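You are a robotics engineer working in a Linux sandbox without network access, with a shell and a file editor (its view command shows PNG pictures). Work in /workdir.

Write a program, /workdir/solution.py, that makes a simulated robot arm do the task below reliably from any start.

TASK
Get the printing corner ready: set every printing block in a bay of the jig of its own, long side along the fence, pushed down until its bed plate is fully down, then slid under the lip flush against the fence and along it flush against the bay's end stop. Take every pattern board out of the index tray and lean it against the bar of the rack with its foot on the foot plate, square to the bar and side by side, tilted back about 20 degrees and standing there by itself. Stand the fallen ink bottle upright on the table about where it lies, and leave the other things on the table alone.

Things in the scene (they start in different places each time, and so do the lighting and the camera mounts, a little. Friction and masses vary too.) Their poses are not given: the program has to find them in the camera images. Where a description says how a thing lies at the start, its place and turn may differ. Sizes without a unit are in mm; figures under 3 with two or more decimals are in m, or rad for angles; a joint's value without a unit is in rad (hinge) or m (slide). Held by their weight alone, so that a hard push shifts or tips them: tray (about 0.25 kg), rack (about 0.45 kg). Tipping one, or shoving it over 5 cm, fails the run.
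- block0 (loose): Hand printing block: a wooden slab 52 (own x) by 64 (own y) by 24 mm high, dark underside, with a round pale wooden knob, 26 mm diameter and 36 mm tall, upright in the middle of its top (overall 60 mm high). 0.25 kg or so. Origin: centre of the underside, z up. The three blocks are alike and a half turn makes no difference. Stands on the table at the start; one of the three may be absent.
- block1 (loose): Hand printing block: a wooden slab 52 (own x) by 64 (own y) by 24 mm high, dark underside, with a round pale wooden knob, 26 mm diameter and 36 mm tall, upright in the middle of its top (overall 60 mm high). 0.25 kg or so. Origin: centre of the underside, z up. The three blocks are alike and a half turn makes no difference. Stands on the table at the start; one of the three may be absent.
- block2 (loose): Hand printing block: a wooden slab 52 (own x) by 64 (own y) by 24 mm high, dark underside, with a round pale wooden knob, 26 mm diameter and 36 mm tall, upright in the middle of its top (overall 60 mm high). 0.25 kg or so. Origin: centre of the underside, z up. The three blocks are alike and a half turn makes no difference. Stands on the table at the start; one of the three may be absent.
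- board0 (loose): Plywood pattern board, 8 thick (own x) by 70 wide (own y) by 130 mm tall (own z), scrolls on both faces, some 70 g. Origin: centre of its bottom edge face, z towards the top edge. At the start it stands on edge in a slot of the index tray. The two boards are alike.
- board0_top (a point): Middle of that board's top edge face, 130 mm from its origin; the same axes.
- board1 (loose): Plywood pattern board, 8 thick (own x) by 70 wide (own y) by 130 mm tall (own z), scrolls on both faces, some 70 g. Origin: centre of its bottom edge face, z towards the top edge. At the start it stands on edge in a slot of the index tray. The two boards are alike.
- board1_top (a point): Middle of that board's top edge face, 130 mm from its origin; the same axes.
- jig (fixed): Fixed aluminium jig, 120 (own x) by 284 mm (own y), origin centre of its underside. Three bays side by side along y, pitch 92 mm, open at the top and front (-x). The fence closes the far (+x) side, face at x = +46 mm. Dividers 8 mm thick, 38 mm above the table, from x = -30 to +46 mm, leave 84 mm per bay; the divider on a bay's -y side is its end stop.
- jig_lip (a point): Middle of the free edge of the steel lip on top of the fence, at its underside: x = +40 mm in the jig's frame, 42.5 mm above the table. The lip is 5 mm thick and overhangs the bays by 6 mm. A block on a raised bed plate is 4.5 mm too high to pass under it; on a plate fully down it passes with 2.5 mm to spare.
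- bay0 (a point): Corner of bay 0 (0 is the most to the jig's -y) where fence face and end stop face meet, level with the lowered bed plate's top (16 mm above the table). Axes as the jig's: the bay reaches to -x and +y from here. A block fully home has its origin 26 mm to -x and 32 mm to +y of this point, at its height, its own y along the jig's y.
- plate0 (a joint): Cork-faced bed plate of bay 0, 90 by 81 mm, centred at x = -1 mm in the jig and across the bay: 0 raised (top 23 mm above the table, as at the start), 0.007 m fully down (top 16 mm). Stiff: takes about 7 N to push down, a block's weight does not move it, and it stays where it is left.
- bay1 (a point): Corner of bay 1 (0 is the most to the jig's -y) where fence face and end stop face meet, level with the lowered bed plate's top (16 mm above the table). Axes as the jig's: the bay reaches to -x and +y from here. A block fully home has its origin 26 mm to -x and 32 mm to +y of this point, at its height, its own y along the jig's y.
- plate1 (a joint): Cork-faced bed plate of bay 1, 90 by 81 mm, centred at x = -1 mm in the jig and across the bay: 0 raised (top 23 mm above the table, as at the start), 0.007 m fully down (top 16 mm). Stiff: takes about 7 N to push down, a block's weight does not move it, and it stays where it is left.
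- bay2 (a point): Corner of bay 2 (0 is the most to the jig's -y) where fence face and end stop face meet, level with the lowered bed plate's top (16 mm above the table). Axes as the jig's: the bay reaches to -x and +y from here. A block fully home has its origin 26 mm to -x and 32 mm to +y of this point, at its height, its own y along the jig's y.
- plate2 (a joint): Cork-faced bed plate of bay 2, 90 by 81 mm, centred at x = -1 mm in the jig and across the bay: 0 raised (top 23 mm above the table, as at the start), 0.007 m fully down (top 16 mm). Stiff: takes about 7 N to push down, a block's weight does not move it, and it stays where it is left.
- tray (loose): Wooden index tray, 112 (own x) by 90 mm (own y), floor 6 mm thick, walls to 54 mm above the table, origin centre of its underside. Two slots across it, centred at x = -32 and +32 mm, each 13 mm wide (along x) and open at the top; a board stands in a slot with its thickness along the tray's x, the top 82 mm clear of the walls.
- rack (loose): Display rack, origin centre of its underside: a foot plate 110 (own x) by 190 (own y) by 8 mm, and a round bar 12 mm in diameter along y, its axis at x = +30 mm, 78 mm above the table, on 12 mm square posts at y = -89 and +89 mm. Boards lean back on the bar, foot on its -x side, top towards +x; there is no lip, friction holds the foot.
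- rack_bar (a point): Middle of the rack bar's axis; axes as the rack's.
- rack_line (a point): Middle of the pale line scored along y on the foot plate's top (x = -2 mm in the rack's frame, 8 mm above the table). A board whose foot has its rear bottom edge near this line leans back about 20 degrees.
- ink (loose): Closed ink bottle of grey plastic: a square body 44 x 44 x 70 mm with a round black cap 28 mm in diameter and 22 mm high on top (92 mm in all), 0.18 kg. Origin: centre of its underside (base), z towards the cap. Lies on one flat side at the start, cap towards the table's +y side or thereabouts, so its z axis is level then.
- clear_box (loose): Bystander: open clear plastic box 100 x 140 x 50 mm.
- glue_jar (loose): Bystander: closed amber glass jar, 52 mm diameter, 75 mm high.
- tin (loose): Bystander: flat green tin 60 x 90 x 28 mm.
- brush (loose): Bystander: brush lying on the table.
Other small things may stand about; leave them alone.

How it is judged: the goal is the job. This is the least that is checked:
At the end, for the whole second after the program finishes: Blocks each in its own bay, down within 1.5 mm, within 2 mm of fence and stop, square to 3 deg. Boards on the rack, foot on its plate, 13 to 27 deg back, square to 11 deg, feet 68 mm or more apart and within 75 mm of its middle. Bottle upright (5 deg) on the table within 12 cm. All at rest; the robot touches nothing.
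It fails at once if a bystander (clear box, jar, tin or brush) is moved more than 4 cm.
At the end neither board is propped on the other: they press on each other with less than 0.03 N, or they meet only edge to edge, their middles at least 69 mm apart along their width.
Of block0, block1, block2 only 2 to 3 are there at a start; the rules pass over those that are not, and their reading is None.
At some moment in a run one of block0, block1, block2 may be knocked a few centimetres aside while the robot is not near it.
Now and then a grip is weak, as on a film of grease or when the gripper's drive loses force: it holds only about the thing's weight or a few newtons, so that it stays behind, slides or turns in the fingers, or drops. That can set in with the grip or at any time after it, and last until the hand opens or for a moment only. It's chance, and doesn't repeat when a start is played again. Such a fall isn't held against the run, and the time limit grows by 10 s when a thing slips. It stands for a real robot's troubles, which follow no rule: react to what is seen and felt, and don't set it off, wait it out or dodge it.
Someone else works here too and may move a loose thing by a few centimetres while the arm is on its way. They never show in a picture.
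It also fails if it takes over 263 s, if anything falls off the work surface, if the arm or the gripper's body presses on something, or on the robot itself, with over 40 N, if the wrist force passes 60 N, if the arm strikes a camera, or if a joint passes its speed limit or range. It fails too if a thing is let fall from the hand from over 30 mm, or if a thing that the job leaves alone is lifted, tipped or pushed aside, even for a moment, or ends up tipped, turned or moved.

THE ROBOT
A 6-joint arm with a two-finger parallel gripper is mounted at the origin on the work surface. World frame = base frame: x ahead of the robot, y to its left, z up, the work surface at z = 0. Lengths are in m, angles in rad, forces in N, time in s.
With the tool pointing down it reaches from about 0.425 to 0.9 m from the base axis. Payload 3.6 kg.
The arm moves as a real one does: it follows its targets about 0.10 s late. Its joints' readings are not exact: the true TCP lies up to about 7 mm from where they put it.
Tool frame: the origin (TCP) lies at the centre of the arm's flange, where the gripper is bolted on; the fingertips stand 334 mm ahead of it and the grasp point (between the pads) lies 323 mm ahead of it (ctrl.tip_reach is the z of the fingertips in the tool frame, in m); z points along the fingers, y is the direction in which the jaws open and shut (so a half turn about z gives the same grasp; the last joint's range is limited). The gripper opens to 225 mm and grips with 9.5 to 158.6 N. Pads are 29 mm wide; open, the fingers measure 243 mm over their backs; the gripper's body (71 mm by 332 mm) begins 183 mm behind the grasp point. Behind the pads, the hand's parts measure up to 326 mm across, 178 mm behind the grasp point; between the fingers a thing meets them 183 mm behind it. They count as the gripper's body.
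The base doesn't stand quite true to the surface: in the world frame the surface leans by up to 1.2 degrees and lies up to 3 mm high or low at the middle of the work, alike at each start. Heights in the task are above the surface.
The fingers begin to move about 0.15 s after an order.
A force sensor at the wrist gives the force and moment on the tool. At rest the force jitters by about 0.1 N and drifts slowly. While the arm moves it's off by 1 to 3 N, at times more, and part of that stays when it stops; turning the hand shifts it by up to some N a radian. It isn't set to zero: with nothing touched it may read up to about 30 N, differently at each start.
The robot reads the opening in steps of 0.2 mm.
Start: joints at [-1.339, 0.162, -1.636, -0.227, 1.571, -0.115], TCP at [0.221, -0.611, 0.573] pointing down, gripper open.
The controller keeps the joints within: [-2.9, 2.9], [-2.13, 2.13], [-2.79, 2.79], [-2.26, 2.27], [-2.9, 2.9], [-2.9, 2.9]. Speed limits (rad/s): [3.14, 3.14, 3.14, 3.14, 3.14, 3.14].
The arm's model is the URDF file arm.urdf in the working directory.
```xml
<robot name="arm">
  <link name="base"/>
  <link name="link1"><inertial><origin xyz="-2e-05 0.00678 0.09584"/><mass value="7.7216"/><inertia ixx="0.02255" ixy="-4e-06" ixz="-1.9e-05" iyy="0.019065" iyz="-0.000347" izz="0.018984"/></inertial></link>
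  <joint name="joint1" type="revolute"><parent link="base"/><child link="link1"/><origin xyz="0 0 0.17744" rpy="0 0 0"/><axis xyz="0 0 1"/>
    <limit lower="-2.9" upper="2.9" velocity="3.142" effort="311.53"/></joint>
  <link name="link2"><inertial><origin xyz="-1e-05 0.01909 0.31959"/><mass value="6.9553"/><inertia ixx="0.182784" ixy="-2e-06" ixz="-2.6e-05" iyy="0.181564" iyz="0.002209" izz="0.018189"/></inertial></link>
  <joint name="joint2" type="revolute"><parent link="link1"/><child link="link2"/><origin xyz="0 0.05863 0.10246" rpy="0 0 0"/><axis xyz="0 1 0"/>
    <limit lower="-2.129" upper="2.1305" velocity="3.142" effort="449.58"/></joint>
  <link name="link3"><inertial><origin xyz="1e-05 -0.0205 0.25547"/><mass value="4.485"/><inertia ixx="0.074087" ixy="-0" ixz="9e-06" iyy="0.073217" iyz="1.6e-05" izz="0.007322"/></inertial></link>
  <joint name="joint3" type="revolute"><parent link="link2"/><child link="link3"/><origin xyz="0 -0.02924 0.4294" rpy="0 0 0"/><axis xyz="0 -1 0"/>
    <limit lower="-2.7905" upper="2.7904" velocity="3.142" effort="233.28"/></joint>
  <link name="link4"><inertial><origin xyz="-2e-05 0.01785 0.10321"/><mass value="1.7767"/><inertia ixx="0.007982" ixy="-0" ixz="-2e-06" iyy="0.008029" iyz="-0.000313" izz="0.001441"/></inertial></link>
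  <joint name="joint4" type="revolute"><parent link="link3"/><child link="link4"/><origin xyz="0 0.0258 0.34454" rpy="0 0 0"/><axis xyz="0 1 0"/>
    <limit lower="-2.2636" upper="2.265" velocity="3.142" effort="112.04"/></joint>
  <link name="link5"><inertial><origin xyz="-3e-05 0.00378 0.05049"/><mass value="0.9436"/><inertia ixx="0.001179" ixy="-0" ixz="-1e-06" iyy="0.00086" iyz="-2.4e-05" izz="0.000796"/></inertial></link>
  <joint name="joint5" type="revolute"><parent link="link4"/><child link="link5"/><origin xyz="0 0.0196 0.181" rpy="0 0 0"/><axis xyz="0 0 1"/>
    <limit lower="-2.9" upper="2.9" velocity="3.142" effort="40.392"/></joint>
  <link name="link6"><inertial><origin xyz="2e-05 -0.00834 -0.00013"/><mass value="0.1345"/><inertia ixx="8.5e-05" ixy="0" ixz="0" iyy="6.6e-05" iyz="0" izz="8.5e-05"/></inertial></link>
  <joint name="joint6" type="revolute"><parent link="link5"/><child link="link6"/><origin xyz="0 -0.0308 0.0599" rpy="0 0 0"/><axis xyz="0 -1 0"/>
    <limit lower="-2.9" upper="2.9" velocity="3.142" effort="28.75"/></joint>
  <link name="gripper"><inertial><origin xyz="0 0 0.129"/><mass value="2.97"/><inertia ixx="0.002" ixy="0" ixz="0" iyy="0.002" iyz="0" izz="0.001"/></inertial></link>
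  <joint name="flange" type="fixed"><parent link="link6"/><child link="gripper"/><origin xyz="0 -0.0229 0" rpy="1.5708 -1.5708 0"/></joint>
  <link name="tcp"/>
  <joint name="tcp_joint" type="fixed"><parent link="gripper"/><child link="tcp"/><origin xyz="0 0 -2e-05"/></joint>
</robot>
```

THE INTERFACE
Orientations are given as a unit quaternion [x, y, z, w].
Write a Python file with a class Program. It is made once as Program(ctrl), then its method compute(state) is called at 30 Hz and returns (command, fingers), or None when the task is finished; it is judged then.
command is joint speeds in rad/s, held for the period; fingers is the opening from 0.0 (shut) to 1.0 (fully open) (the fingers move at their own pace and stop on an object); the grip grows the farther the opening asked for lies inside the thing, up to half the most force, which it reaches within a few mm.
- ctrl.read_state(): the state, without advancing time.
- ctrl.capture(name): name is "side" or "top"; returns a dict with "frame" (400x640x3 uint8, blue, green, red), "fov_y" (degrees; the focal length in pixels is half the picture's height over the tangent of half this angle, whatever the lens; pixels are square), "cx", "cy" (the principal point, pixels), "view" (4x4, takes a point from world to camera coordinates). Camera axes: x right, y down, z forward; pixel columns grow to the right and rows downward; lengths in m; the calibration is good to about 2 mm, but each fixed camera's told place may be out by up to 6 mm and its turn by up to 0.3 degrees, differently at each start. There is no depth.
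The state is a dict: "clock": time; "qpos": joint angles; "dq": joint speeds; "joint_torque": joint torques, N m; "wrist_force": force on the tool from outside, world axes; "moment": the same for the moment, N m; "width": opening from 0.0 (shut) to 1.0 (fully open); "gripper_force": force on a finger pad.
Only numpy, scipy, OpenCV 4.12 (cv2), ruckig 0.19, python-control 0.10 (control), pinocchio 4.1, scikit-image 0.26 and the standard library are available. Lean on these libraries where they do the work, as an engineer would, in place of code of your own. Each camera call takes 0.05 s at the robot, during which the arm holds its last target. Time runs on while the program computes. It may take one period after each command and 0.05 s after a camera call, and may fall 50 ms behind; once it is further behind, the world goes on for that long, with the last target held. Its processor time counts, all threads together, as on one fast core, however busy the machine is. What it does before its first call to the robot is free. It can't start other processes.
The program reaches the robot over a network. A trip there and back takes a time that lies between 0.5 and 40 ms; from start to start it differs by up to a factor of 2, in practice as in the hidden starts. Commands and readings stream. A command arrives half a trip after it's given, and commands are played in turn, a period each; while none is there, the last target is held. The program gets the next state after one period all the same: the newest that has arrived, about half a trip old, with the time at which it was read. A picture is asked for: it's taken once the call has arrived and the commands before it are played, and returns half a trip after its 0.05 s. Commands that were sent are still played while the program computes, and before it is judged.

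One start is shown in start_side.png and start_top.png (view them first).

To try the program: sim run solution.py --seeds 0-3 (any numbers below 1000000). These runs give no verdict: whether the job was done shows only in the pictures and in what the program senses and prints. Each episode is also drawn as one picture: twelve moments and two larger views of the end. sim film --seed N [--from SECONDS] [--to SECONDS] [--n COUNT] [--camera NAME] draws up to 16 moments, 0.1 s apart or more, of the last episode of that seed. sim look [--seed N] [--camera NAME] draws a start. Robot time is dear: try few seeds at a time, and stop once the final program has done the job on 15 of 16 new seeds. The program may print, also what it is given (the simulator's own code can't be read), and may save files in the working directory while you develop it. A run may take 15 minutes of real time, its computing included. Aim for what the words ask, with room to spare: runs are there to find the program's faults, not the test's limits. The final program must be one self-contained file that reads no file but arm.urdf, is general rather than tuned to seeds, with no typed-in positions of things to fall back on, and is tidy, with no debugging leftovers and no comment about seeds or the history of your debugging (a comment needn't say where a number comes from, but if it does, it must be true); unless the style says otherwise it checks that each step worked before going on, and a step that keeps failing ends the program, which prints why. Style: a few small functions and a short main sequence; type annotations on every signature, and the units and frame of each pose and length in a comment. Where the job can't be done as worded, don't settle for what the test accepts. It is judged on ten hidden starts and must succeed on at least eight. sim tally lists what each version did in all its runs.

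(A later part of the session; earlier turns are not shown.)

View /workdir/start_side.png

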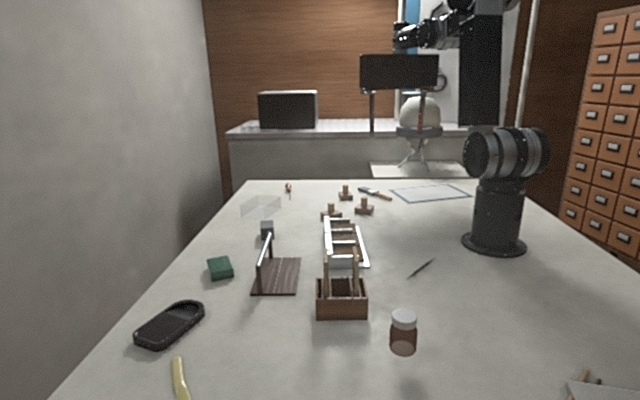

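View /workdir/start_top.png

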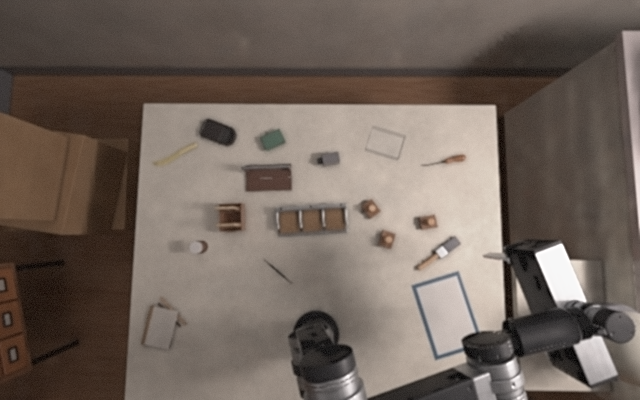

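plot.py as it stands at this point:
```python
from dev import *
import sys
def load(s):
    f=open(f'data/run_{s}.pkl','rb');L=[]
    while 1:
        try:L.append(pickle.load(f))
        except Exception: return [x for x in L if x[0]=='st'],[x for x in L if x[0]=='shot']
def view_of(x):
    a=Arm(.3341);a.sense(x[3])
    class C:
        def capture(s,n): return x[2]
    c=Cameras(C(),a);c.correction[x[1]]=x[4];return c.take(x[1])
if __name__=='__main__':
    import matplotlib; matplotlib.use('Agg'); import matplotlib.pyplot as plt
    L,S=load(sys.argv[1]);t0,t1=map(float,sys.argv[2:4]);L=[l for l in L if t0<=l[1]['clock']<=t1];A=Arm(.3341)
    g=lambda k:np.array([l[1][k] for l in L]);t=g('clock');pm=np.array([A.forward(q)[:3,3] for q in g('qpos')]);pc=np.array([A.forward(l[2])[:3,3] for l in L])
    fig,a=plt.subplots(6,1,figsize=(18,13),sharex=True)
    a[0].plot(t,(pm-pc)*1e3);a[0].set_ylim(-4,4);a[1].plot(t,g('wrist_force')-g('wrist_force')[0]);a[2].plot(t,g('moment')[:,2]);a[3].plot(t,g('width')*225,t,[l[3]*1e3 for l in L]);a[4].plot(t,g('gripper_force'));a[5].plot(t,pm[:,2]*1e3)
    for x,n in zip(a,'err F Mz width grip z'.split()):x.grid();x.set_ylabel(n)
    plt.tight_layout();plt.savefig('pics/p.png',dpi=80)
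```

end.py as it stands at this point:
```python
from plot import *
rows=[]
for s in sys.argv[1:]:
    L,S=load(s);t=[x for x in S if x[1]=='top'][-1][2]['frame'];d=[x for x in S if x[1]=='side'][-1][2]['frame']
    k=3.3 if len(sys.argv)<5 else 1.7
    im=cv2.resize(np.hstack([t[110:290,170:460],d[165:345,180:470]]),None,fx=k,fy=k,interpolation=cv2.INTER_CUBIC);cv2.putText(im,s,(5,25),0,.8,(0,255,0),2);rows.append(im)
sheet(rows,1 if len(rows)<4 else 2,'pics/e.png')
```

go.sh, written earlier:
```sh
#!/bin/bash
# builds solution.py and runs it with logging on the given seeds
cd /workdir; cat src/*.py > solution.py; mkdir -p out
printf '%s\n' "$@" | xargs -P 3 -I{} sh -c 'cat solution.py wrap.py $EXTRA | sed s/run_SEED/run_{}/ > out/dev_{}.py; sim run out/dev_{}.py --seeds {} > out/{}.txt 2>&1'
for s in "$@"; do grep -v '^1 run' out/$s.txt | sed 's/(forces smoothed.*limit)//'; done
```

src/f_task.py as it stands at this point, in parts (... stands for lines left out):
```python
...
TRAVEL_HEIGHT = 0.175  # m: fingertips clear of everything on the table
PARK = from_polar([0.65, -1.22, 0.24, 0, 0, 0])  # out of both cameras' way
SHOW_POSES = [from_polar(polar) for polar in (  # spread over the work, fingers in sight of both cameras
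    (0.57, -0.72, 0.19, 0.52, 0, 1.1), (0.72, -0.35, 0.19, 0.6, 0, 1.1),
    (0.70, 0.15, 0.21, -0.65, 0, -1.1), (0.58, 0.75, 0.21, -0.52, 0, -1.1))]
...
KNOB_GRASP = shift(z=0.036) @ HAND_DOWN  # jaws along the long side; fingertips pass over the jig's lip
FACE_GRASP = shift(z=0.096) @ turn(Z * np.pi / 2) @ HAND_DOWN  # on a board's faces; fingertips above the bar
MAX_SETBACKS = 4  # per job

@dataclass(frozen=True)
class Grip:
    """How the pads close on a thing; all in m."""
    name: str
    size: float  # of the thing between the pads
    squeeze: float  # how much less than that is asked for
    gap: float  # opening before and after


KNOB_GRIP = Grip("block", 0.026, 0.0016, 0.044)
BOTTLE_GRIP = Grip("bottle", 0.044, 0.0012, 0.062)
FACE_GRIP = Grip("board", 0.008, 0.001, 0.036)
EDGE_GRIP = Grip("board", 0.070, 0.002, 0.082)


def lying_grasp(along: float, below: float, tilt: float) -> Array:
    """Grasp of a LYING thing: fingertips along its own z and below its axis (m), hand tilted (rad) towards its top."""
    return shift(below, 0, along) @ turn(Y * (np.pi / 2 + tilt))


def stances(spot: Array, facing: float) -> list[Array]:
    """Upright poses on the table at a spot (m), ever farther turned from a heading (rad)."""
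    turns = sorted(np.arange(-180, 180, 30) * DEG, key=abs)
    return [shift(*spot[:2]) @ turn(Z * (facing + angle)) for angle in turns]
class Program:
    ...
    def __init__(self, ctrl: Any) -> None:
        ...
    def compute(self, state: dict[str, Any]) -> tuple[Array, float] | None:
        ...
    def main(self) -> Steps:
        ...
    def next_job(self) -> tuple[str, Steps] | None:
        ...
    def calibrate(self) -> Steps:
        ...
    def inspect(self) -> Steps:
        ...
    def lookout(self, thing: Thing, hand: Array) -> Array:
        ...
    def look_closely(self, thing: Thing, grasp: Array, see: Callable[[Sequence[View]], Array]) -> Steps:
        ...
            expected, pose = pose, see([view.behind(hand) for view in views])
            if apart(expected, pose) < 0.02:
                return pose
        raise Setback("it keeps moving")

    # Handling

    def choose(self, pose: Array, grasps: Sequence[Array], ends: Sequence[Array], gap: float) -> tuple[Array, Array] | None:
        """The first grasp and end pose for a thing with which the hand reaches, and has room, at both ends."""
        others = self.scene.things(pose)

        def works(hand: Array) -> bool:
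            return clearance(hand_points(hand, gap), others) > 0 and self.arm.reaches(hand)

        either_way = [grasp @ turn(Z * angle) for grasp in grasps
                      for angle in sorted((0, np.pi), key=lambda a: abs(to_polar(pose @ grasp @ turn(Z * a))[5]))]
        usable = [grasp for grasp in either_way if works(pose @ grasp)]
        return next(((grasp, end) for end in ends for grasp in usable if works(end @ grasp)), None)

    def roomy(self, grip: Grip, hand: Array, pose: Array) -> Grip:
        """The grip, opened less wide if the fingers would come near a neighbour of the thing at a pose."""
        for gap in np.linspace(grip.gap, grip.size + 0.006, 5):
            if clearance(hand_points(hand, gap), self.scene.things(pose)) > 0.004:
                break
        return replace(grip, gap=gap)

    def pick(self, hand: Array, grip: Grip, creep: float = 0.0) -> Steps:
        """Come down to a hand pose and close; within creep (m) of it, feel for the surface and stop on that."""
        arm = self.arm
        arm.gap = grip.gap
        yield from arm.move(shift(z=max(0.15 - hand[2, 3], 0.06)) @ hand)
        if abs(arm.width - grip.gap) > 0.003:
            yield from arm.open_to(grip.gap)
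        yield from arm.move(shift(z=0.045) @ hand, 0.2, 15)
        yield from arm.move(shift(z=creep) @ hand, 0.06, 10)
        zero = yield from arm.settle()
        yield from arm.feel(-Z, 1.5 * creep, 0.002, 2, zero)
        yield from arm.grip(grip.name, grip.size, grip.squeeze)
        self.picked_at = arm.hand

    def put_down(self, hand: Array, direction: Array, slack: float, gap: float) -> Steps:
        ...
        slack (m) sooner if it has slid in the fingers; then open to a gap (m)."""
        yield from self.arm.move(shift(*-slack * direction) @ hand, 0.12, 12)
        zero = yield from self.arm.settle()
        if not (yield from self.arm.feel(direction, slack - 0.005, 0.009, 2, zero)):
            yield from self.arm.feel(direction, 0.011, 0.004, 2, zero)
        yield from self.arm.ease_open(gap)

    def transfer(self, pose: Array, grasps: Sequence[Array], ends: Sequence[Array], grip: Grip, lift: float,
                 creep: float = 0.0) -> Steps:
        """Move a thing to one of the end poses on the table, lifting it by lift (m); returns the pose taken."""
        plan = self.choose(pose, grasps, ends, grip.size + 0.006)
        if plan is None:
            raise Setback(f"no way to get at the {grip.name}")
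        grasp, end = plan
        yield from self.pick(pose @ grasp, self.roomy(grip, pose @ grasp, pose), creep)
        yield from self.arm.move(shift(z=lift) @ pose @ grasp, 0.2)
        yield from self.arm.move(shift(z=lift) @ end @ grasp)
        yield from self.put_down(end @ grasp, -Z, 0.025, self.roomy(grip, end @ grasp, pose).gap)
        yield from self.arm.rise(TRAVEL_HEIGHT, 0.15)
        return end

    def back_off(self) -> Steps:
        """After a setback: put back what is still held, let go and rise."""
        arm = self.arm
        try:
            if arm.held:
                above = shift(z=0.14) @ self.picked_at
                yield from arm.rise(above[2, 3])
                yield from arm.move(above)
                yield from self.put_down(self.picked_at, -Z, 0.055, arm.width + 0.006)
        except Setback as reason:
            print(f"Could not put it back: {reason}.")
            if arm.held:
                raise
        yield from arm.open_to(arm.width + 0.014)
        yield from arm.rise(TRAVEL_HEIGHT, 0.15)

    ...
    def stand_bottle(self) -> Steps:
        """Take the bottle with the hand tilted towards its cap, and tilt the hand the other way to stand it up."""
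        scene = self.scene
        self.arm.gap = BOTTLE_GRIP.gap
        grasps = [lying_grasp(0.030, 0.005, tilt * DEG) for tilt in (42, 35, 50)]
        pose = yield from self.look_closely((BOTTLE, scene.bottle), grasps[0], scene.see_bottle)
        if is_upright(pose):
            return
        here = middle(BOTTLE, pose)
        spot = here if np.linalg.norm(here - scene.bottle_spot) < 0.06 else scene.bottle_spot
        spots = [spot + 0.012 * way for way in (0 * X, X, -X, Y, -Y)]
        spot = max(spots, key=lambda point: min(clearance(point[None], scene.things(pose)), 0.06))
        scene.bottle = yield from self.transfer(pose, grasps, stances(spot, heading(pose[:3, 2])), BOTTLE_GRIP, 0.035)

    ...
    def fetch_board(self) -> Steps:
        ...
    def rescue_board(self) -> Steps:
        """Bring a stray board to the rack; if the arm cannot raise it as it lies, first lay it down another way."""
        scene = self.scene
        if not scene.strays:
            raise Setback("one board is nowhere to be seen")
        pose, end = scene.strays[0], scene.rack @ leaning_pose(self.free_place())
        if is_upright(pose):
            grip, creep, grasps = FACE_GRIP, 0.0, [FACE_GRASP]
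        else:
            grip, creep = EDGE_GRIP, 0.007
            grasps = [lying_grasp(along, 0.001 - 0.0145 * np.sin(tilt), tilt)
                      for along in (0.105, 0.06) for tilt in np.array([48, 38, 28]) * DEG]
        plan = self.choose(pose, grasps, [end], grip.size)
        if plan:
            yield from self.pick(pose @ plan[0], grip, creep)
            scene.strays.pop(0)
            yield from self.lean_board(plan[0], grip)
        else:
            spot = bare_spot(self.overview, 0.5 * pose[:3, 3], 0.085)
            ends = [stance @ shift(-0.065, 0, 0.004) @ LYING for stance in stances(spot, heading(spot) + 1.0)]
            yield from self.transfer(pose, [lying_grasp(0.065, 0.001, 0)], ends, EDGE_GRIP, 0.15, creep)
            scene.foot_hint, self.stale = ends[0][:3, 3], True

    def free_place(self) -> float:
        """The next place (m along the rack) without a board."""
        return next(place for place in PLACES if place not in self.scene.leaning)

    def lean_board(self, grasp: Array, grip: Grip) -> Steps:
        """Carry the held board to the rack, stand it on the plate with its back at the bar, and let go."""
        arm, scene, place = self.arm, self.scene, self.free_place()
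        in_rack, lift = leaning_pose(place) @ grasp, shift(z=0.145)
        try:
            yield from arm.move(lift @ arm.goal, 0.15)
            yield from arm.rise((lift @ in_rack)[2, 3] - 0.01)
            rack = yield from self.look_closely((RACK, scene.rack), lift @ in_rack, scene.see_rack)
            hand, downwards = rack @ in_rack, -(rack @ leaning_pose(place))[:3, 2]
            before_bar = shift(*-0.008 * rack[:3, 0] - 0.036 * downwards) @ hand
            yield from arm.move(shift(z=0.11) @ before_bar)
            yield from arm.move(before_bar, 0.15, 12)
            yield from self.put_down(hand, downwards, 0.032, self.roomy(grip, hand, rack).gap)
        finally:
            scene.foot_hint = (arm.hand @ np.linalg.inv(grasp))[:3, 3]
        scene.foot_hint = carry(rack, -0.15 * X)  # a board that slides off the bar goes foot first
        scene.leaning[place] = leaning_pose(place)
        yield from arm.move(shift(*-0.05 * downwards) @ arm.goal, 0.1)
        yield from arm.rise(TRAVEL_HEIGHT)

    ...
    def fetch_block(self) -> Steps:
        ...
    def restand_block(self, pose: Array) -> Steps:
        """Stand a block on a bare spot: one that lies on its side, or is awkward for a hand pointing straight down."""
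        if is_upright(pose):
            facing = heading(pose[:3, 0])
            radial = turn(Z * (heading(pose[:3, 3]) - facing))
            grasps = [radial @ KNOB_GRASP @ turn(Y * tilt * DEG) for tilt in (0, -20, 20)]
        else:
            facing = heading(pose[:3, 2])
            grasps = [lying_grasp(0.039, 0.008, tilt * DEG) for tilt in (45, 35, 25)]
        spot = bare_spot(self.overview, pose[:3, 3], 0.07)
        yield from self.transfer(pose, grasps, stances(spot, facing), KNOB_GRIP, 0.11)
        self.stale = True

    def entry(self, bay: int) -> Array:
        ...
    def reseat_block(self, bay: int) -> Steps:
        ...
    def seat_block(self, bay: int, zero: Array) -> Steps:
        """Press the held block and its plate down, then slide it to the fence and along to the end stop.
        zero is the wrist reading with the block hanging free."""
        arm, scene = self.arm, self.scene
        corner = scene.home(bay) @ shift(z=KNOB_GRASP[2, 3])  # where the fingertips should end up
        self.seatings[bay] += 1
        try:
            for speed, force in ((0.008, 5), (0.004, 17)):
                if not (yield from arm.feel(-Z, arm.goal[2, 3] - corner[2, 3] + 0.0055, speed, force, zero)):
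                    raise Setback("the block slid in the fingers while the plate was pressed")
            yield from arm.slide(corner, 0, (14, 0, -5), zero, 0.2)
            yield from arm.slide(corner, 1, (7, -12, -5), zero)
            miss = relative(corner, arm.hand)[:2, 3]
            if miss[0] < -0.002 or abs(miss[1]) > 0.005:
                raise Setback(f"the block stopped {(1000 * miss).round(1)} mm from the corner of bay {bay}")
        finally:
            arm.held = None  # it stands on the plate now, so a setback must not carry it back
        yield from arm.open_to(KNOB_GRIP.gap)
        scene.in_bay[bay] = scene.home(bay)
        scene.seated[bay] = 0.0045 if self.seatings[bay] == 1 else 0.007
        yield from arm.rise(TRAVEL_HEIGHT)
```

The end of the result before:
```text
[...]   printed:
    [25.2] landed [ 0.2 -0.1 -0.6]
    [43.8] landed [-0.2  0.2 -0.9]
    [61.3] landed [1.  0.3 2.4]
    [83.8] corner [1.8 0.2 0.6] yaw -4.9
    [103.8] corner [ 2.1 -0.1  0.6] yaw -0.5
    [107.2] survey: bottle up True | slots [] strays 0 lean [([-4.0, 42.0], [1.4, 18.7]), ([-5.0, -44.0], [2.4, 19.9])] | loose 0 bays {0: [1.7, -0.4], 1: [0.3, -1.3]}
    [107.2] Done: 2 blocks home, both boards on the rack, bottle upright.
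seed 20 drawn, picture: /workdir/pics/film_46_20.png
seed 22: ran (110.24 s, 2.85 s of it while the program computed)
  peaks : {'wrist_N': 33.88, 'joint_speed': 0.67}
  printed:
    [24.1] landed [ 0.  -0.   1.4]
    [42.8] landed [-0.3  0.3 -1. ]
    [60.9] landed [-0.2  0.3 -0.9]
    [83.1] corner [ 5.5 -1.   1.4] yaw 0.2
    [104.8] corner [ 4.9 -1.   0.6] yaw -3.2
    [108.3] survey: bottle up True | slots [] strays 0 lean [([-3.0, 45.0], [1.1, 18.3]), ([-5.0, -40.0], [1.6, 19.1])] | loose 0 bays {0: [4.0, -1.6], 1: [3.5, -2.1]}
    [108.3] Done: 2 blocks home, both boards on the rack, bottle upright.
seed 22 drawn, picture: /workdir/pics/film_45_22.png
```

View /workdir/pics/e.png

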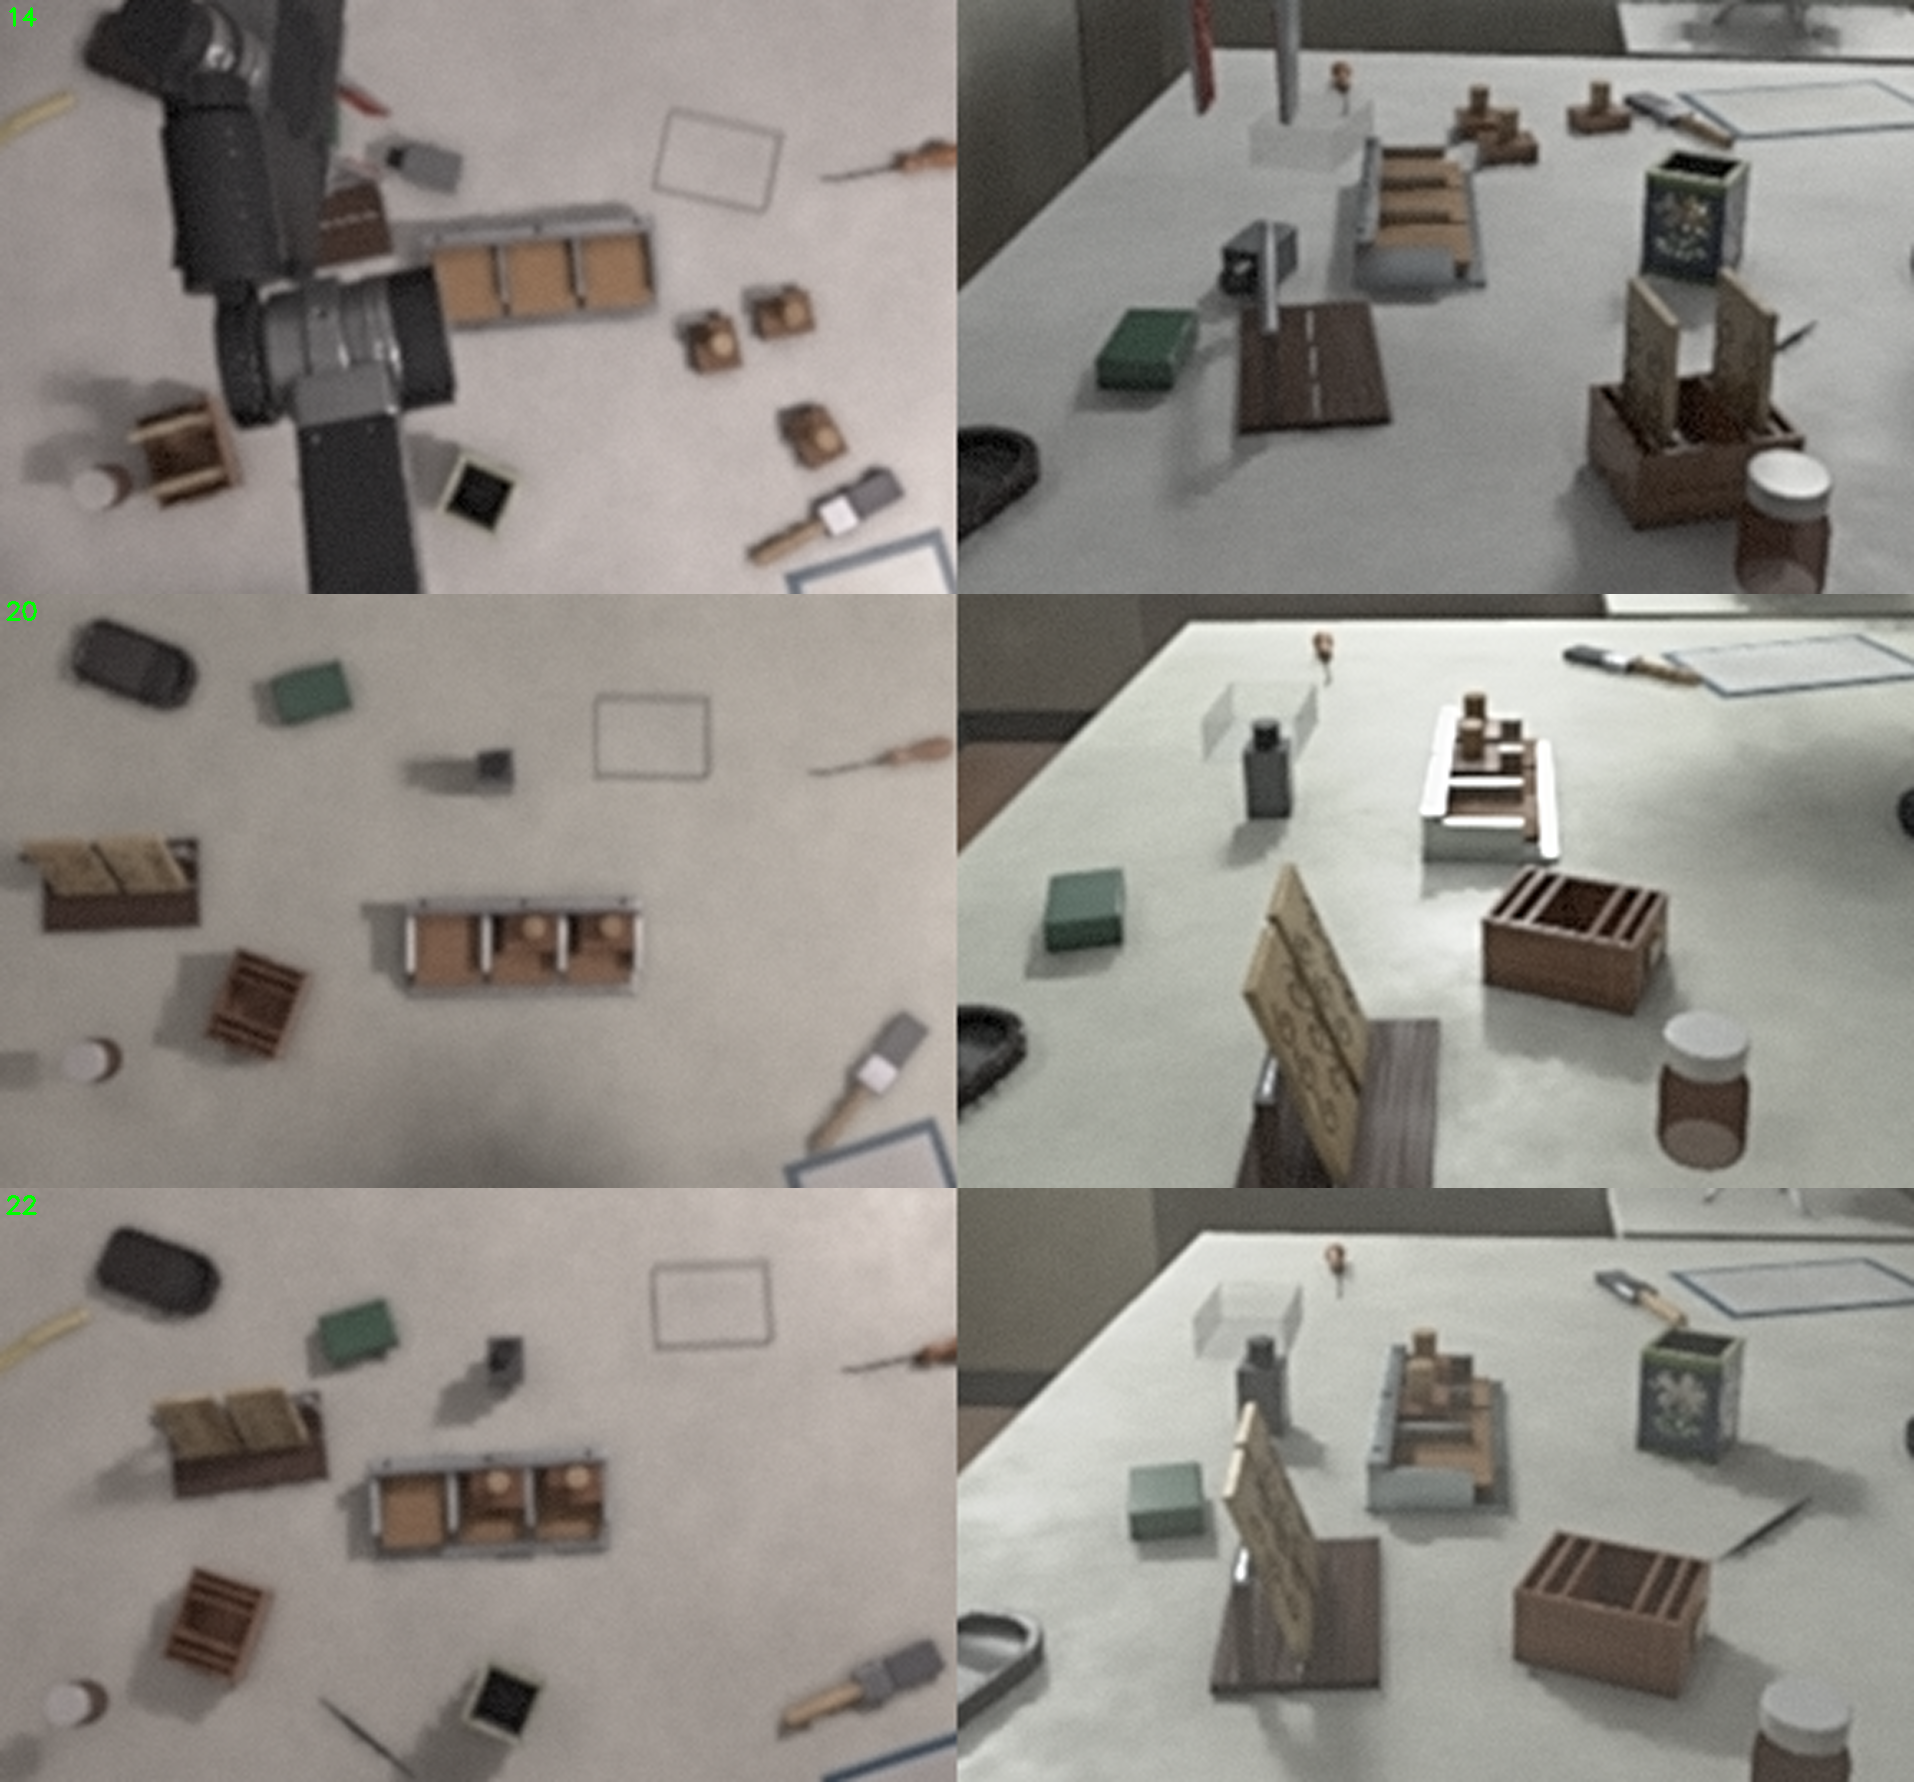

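```bash
cd /workdir; cp data/run_14.pkl data/run_14b.pkl; cat > t7.py <<'E'
from plot import *
good={1:[0],6:[0,1,2],7:[0,1],12:[0,1,2],13:[0,1],14:[0,2],20:[1],22:[0]};R=[]
for s,bs in good.items():
    L,S=load(f'{s}a');cor={x[1]:x[4] for x in S}
    t0,s0,t1,s1=(view_of((*x[:4],cor[x[1]])) for x in (S[0],S[1],S[-2],S[-1]))
    sc=Scene(t0);K=[find_knob(sc.home(b),BAY_OFFSETS,t1) for b in bs];j=sc.jig;o=[]
    nh=lambda w,e:replace(t0,image=np.dstack([1-w+w*t0.image[...,0],t0.image[...,1:]*(.7+e)/(t0.image[...,:1]+e)]))
    for V in([t0],[t0,unobstructed([t0,s0],j[:3,3],sc.things(j))[1]],[nh(.3,100)],[nh(0,0)],[nh(.3,0)],[nh(.15,0.2)]):
        sc.jig=refine(JIG,j,V).pose;o.append(np.mean([relative(sc.home(b),k)[:2,3] for b,k in zip(bs,K)],0)*1e3)
    R.append(o);print(s,*o)
print(*np.mean(R,0));print(*np.std(R,0))
E
python t7.py
```

```text
1 [-2.1   0.27] [-6.72 -4.62] [-3.88 -0.  ] [-5.05 -0.73] [-4.9  -0.68] [-4.65 -0.53]
6 [ 1.88 -1.5 ] [ 0.56 -7.71] [ 2.46 -2.5 ] [ 1.33 -2.04] [ 1.56 -1.9 ] [ 1.76 -2.13]
7 [1.43 0.37] [ 0.96 -6.72] [ 0.65 -0.3 ] [-2.07  1.07] [-1.25  1.02] [-1.08  0.62]
12 [-1.28 -2.36] [-1.57 -3.99] [-2.51 -1.33] [-3.92  0.37] [-2.98 -0.12] [-3.38 -0.12]
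13 [1.19 0.09] [ 1.5  -2.53] [1.48 0.7 ] [0.41 1.38] [0.42 1.22] [0.68 1.2 ]
14 [ 0.53 -0.74] [-2.42 -3.1 ] [-0.06  0.02] [-1.67  0.69] [-1.48  0.64] [-1.13  0.54]
20 [ 0.3  -1.17] [-1.25 -4.3 ] [ 0.08 -1.65] [-1.38 -0.45] [-0.74 -0.59] [-0.75 -1.08]
22 [ 4.02 -1.32] [ 1.18 -5.17] [ 2.85 -0.68] [0.3  0.24] [0.98 0.15] [ 1.22 -0.  ]
[ 0.75 -0.8 ] [-0.97 -4.77] [ 0.13 -0.72] [-1.51  0.07] [-1.05 -0.03] [-0.92 -0.19]
[1.77 0.91] [2.56 1.63] [2.18 0.98] [2.05 1.04] [2.   0.96] [2.07 0.99]
/workdir/t7.py:7: RuntimeWarning: invalid value encountered in divide
  nh=lambda w,e:replace(t0,image=np.dstack([1-w+w*t0.image[...,0],t0.image[...,1:]*(.7+e)/(t0.image[...,:1]+e)]))
```

```bash
cd /workdir; python - <<'E'
p='src/f_task.py';s=open(p).read()
a=s.index("    def choose(");b=s.index("    def roomy(")
s=s[:a]+'''    def plan(self, pose: Array, grasps: Sequence[Array], ends: Sequence[Array], grip: Grip) -> Plan | None:
        """The first grasp and end pose for a thing with which the hand reaches, and has room, at both ends."""
        others = self.scene.things(pose)

        def works(hand: Array, room: float) -> bool:
            return clearance(hand_points(hand, grip.size), others) > room and self.arm.reaches(hand)

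        either_way = [grasp @ turn(Z * angle) for grasp in grasps
                      for angle in sorted((0, np.pi), key=lambda a: abs(to_polar(pose @ grasp @ turn(Z * a))[5]))]
        for room in (0.009, 0.004, 0.001):
            usable = [grasp for grasp in either_way if works(pose @ grasp, max(room, 0.004))]
            for end, grasp in product(ends, usable):
                if works(end @ grasp, room):
                    return Plan(pose, end, grasp, grip)
        return None

'''+s[b:]
s=s.replace('''    gap: float  # opening before and after
''','''    gap: float  # opening before and after
    creep: float = 0.0  # for a thin thing: from how high up the fingertips feel for the surface under it


@dataclass(frozen=True)
class Plan:
    """How a thing is taken from one pose to another."""
    start: Array
    end: Array
    grasp: Array
    grip: Grip
''').replace("0.002, 0.082)","0.002, 0.086, 0.007)")
s=s.replace('''grip: Grip, creep: float = 0.0) -> Steps:
        """Come down to a hand pose and close; within creep (m) of it, feel for the surface and stop on that."""''','''grip: Grip) -> Steps:
        """Come straight down to a hand pose and close on the thing there."""''').replace("shift(z=creep)","shift(z=grip.creep)").replace("1.5 * creep","1.5 * grip.creep")
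a=s.index("    def transfer(");b=s.index("    def back_off(")
s=s[:a]+'''    def transfer(self, plan: Plan | None, lift: float) -> Steps:
        """Move a thing to its planned pose on the table, lifting it by lift (m) on the way."""
        if plan is None:
            raise Setback("there is no way to get at it")
        start, end = plan.start @ plan.grasp, plan.end @ plan.grasp
        yield from self.pick(start, self.roomy(plan.grip, start, plan.start))
        yield from self.arm.move(shift(z=lift) @ start, 0.2)
        yield from self.arm.move(shift(z=lift) @ end)
        yield from self.put_down(end, -Z, 0.025, self.roomy(plan.grip, end, plan.start).gap)
        yield from self.arm.rise(TRAVEL_HEIGHT, 0.15)

'''+s[b:]
s=s.replace("grasps = [lying_grasp(0.030, 0.005, tilt * DEG) for tilt in (42, 35, 50)]","grasps = [lying_grasp(along, 0.005, tilt * DEG) for along in (0.030, 0.021) for tilt in (42, 35, 50, 29)]")
s=s.replace('''        scene.bottle = yield from self.transfer(pose, grasps, stances(spot, heading(pose[:3, 2])), BOTTLE_GRIP, 0.035)
''','''        plan = self.plan(pose, grasps, stances(spot, heading(pose[:3, 2])), BOTTLE_GRIP)
        if plan:
            yield from self.transfer(plan, 0.035 if plan.end[:3, 0] @ pose[:3, 2] > 0.8 and spot is here else 0.1)
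        else:
            ends = [stance @ shift(-0.035, 0, 0.022) @ LYING
                    for stance in stances(bare_spot(self.overview, spot, 0.065), np.pi / 2)]
            plan = self.plan(pose, [lying_grasp(along, 0.008, 0) for along in (0.036, 0.018, 0.054)], ends, BOTTLE_GRIP)
            yield from self.transfer(plan, 0.1)
        scene.bottle = plan.end
''')
s=s.replace('''        here = middle(BOTTLE, pose)
        spot = here if np.linalg.norm(here - scene.bottle_spot) < 0.06 else scene.bottle_spot
        spots = [spot + 0.012 * way for way in (0 * X, X, -X, Y, -Y)]
''','''        spot = middle(BOTTLE, pose)
        strayed = np.linalg.norm(spot - scene.bottle_spot) > 0.07
        spots = [(scene.bottle_spot if strayed else spot) + 0.012 * way for way in (0 * X, X, -X, Y, -Y)]
''').replace("            yield from self.transfer(plan, 0.035 if plan.end[:3, 0] @ pose[:3, 2] > 0.8 and spot is here else 0.1)","            on_the_spot = not strayed and plan.end[:3, 0] @ pose[:3, 2] > 0.8\n            yield from self.transfer(plan, 0.035 if on_the_spot else 0.1)")
s=s.replace('''and tilt the hand the other way to stand it up."""''','''and tilt the hand the other way to stand it up.
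        If there is no room or reach for that, first lay the bottle on a bare spot, cap towards +y."""''')
s=s.replace("grip, creep, grasps = FACE_GRIP, 0.0, [FACE_GRASP]","grip, grasps = FACE_GRIP, [FACE_GRASP]").replace("grip, creep = EDGE_GRIP, 0.007","grip = EDGE_GRIP")
s=s.replace("plan = self.choose(pose, grasps, [end], grip.size)","plan = self.plan(pose, grasps, [end], grip)").replace("self.pick(pose @ plan[0], grip, creep)","self.pick(pose @ plan.grasp, self.roomy(grip, pose @ plan.grasp, pose))").replace("lean_board(plan[0]","lean_board(plan.grasp")
s=s.replace('''            yield from self.transfer(pose, [lying_grasp(0.065, 0.001, 0)], ends, EDGE_GRIP, 0.15, creep)
            scene.foot_hint, self.stale = ends[0][:3, 3], True''','''            plan = self.plan(pose, [lying_grasp(along, 0.001, 0) for along in (0.065, 0.035, 0.095)], ends, EDGE_GRIP)
            yield from self.transfer(plan, 0.15)
            scene.foot_hint, self.stale = plan.end[:3, 3], True''').replace("bare_spot(self.overview, 0.5 * pose[:3, 3], 0.085)","bare_spot(self.overview, pose[:3, 3], 0.085)").replace("heading(spot) + 1.0","heading(spot)")
s=s.replace("self.transfer(pose, grasps, stances(spot, facing), KNOB_GRIP, 0.11)","self.transfer(self.plan(pose, grasps, stances(spot, facing), KNOB_GRIP), 0.11)")
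s=s.replace('''            if miss[0] < -0.002 or abs(miss[1]) > 0.005:
''','''            if miss[0] < -0.002 or abs(miss[1]) > 0.0045 or miss.sum() < -0.0035:
                self.seatings[bay] += 1  # it may lie crosswise, which pushing again would not cure
''').replace("0.0045 if self.seatings","0.005 if self.seatings")
open(p,'w').write(s)
E
cat > t8.py <<'E'
from plot import *
L,S=load('14b');cor={x[1]:x[4] for x in S};V=[view_of((*x[:4],cor[x[1]])) for x in S]
class C: tip_reach=.3341
P=Program(C());P.arm.sense(S[-1][3]);P.scene=sc=Scene(V[0]);sc.survey(V[:2]);print(sc.bottle);sc.survey(V[-4:-2]);print(sc.bottle);P.overview=V[-4]
G=[lying_grasp(along, 0.005, tilt * DEG) for along in (0.030, 0.021) for tilt in (42, 35, 50, 29)]
print([round(1e3*clearance(hand_points(sc.bottle@g,.044),sc.things(sc.bottle)),1) for g in G], bare_spot(V[-4],middle(BOTTLE,sc.bottle),.065))
E
python t8.py; python plot.py 14b 12 19;  ./go.sh 100 101 102 103 104 105; python end.py 100 101 102 103 104 105
```

View /workdir/pics/e.png

```text
[[ 0.   -0.95  0.31  0.66]
 [ 0.    0.31  0.95  0.  ]
 [-1.    0.    0.    0.02]
 [ 0.    0.    0.    1.  ]]
[[ 0.   -0.98  0.18  0.67]
 [ 0.    0.18  0.98  0.02]
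 [-1.    0.    0.    0.02]
 [ 0.    0.    0.    1.  ]]
[np.float64(-0.4), np.float64(0.3), np.float64(-1.5), np.float64(6.9), np.float64(-1.3), np.float64(7.3), np.float64(-2.1), np.float64(14.2)] [ 0.71 -0.08  0.  ]
seed 100: ran (141.32 s, 3.67 s of it while the program computed)
  peaks : {'wrist_N': 32.93, 'joint_speed': 0.69}; upsets: ['block2 knocked at 7.6 s']
  printed:
    [15.8] Setback with the bottle: missed the bottle: the pads closed to 44.4 mm.
    [20.0] survey: bottle up False | slots [0.032, -0.032] strays 0 lean [] | loose 3 bays {}
    [35.6] landed [0.1 0.4 2.4]
    [53.8] landed [-0.2  0.1 -1. ]
    [71.8] landed [-0.2  0.1 -0.9]
    [93.8] corner [ 4.3 -0.3  5.8] yaw 4.6
    [114.2] corner [ 4.5 -0.5  7.2] yaw -1.5
    [135.9] corner [ 6.6 -0.5  0.9] yaw -0.6
    [139.3] survey: bottle up True | slots [] strays 0 lean [([-4.0, 40.0], [0.4, 18.9]), ([-3.0, -40.0], [2.0, 18.7])] | loose 0 bays {0: [3.4, -1.1], 1: [3.3, -1.6], 2: [2.7, -2.2]}
    [139.3] Done: 3 blocks home, both boards on the rack, bottle upright.
seed 100 drawn, picture: /workdir/pics/film_48_100.png
seed 101: ran (122.9 s, 4.1 s of it while the program computed)
  peaks : {'wrist_N': 33.21, 'joint_speed': 0.69}; upsets: ['block0 knocked at 28.5 s']
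  printed:
    [16.7] Setback with the bottle: the bottle slipped out of the hand.
    [20.7] survey: bottle up False | slots [0.032, -0.032] strays 0 lean [] | loose 2 bays {}
    [36.3] landed [0.2 0.2 2.1]
    [55.3] landed [-0.6  0.5 -2. ]
    [73.4] landed [-0.5  0.6 -0.9]
    [95.3] corner [5.5 1.4 0.7] yaw -3.0
    [117.3] corner [ 1.3  1.2 -2.3] yaw 1.7
    [120.8] survey: bottle up True | slots [] strays 0 lean [([-5.0, 37.0], [0.5, 18.7]), ([-6.0, -42.0], [2.9, 19.5])] | loose 0 bays {0: [1.0, 1.0], 1: [0.6, 1.0]}
    [120.8] Done: 2 blocks home, both boards on the rack, bottle upright.
seed 101 drawn, picture: /workdir/pics/film_49_101.png
seed 102: ran (108.99 s, 2.98 s of it while the program computed)
  peaks : {'wrist_N': 35.46, 'joint_speed': 0.69}; upsets: ['block1 was moved 26 mm at 2.5 s', 'block2 knocked at 10.1 s']
  printed:
    [24.3] landed [-0.   0.   1.8]
    [41.6] landed [1.6 0.2 4.2]
    [59.8] landed [-0.2  0.1 -0.9]
    [82.0] corner [1.7 0.8 1.4] yaw -3.2
    [103.6] corner [3.3 0.7 0.4] yaw -2.7
    [106.9] survey: bottle up True | slots [] strays 0 lean [([-8.0, 40.0], [-5.7, 19.3]), ([-5.0, -43.0], [0.5, 20.1])] | loose 0 bays {0: [0.5, -0.3], 1: [0.4, 0.1]}
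    [106.9] Done: 2 blocks home, both boards on the rack, bottle upright.
seed 102 drawn, picture: /workdir/pics/film_47_102.png
seed 103: ran (143.18 s, 4.15 s of it while the program computed)
  peaks : {'wrist_N': 31.1, 'joint_speed': 0.67}; upsets: ['block0 was moved 18 mm at 1.1 s', 'block1 knocked at 21.9 s']
  printed:
    [24.5] landed [-0.1 -0.   0.9]
    [31.6] Setback with the board: the board slipped out of the hand.
    [35.5] survey: bottle up True | slots [0.032, -0.032] strays 0 lean [] | loose 3 bays {}
    [54.8] landed [-0.3  0.2 -1.6]
    [72.8] landed [-0.4  0.4 -1.4]
    [94.3] corner [2.5 1.6 1.2] yaw -1.3
    [117.0] corner [2.2 1.4 0.9] yaw 5.5
    [137.5] corner [-1.3  1.2  0.8] yaw 1.1
    [141.1] survey: bottle up True | slots [] strays 0 lean [([-4.0, 35.0], [2.1, 20.4]), ([-5.0, -43.0], [4.1, 20.3])] | loose 0 bays {0: [-1.9, -0.2], 1: [-1.5, -1.2], 2: [-1.6, -2.9]}
    [141.1] Done: 3 blocks home, both boards on the rack, bottle upright.
seed 103 drawn, picture: /workdir/pics/film_50_103.png
seed 104: ran (116.65 s, 3.87 s of it while the program computed)
  peaks : {'wrist_N': 33.14, 'joint_speed': 0.67}; upsets: ['block0 knocked at 27.2 s']
  printed:
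    [25.1] landed [-0.  -0.1  0.4]
    [43.7] landed [-0.  -0.3 -1.2]
    [60.3] landed [1.5 0.2 3.8]
    [82.3] corner [ 0.1 -0.5  0.8] yaw 4.0
    [89.2] Setback with the block: the block slipped out of the hand.
    [92.0] survey: bottle up True | slots [] strays 0 lean [([-5.0, 41.0], [-2.8, 19.4]), ([-5.0, -42.0], [-3.9, 22.6])] | loose 1 bays {1: [0.3, -0.9]}
    [111.5] corner [-0.2 -0.7  0.4] yaw 3.5
    [114.7] survey: bottle up True | slots [] strays 0 lean [([-6.0, 41.0], [-2.6, 19.4]), ([-5.0, -42.0], [-3.8, 22.6])] | loose 0 bays {0: [1.1, -0.3], 1: [0.4, -0.9]}
    [114.7] Done: 2 blocks home, both boards on the rack, bottle upright.
seed 104 drawn, picture: /workdir/pics/film_51_104.png
seed 105: ran (129.77 s, 3.38 s of it while the program computed)
  peaks : {'wrist_N': 34.25, 'joint_speed': 0.67}; upsets: ['block0 was moved 29 mm at 2.6 s', 'block1 knocked at 27.3 s']
  printed:
    [25.5] landed [ 0.  -0.1  0.8]
    [43.9] landed [-0.2  0.  -1.5]
    [61.8] landed [-0.2  0.4 -0.9]
    [83.0] corner [ 2.1 -1.   1.4] yaw -3.1
    [104.1] corner [ 0.2 -1.5  0.6] yaw 2.0
    [124.6] corner [ 0.1 -1.4  0.4] yaw -2.3
    [127.8] survey: bottle up True | slots [] strays 0 lean [([-7.0, 37.0], [2.2, 19.9]), ([-8.0, -42.0], [1.8, 20.0])] | loose 0 bays {0: [1.7, -1.2], 1: [1.2, -0.9], 2: [-0.3, -2.7]}
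    [127.8] Done: 3 blocks home, both boards on the rack, bottle upright.
seed 105 drawn, picture: /workdir/pics/film_52_105.png
```

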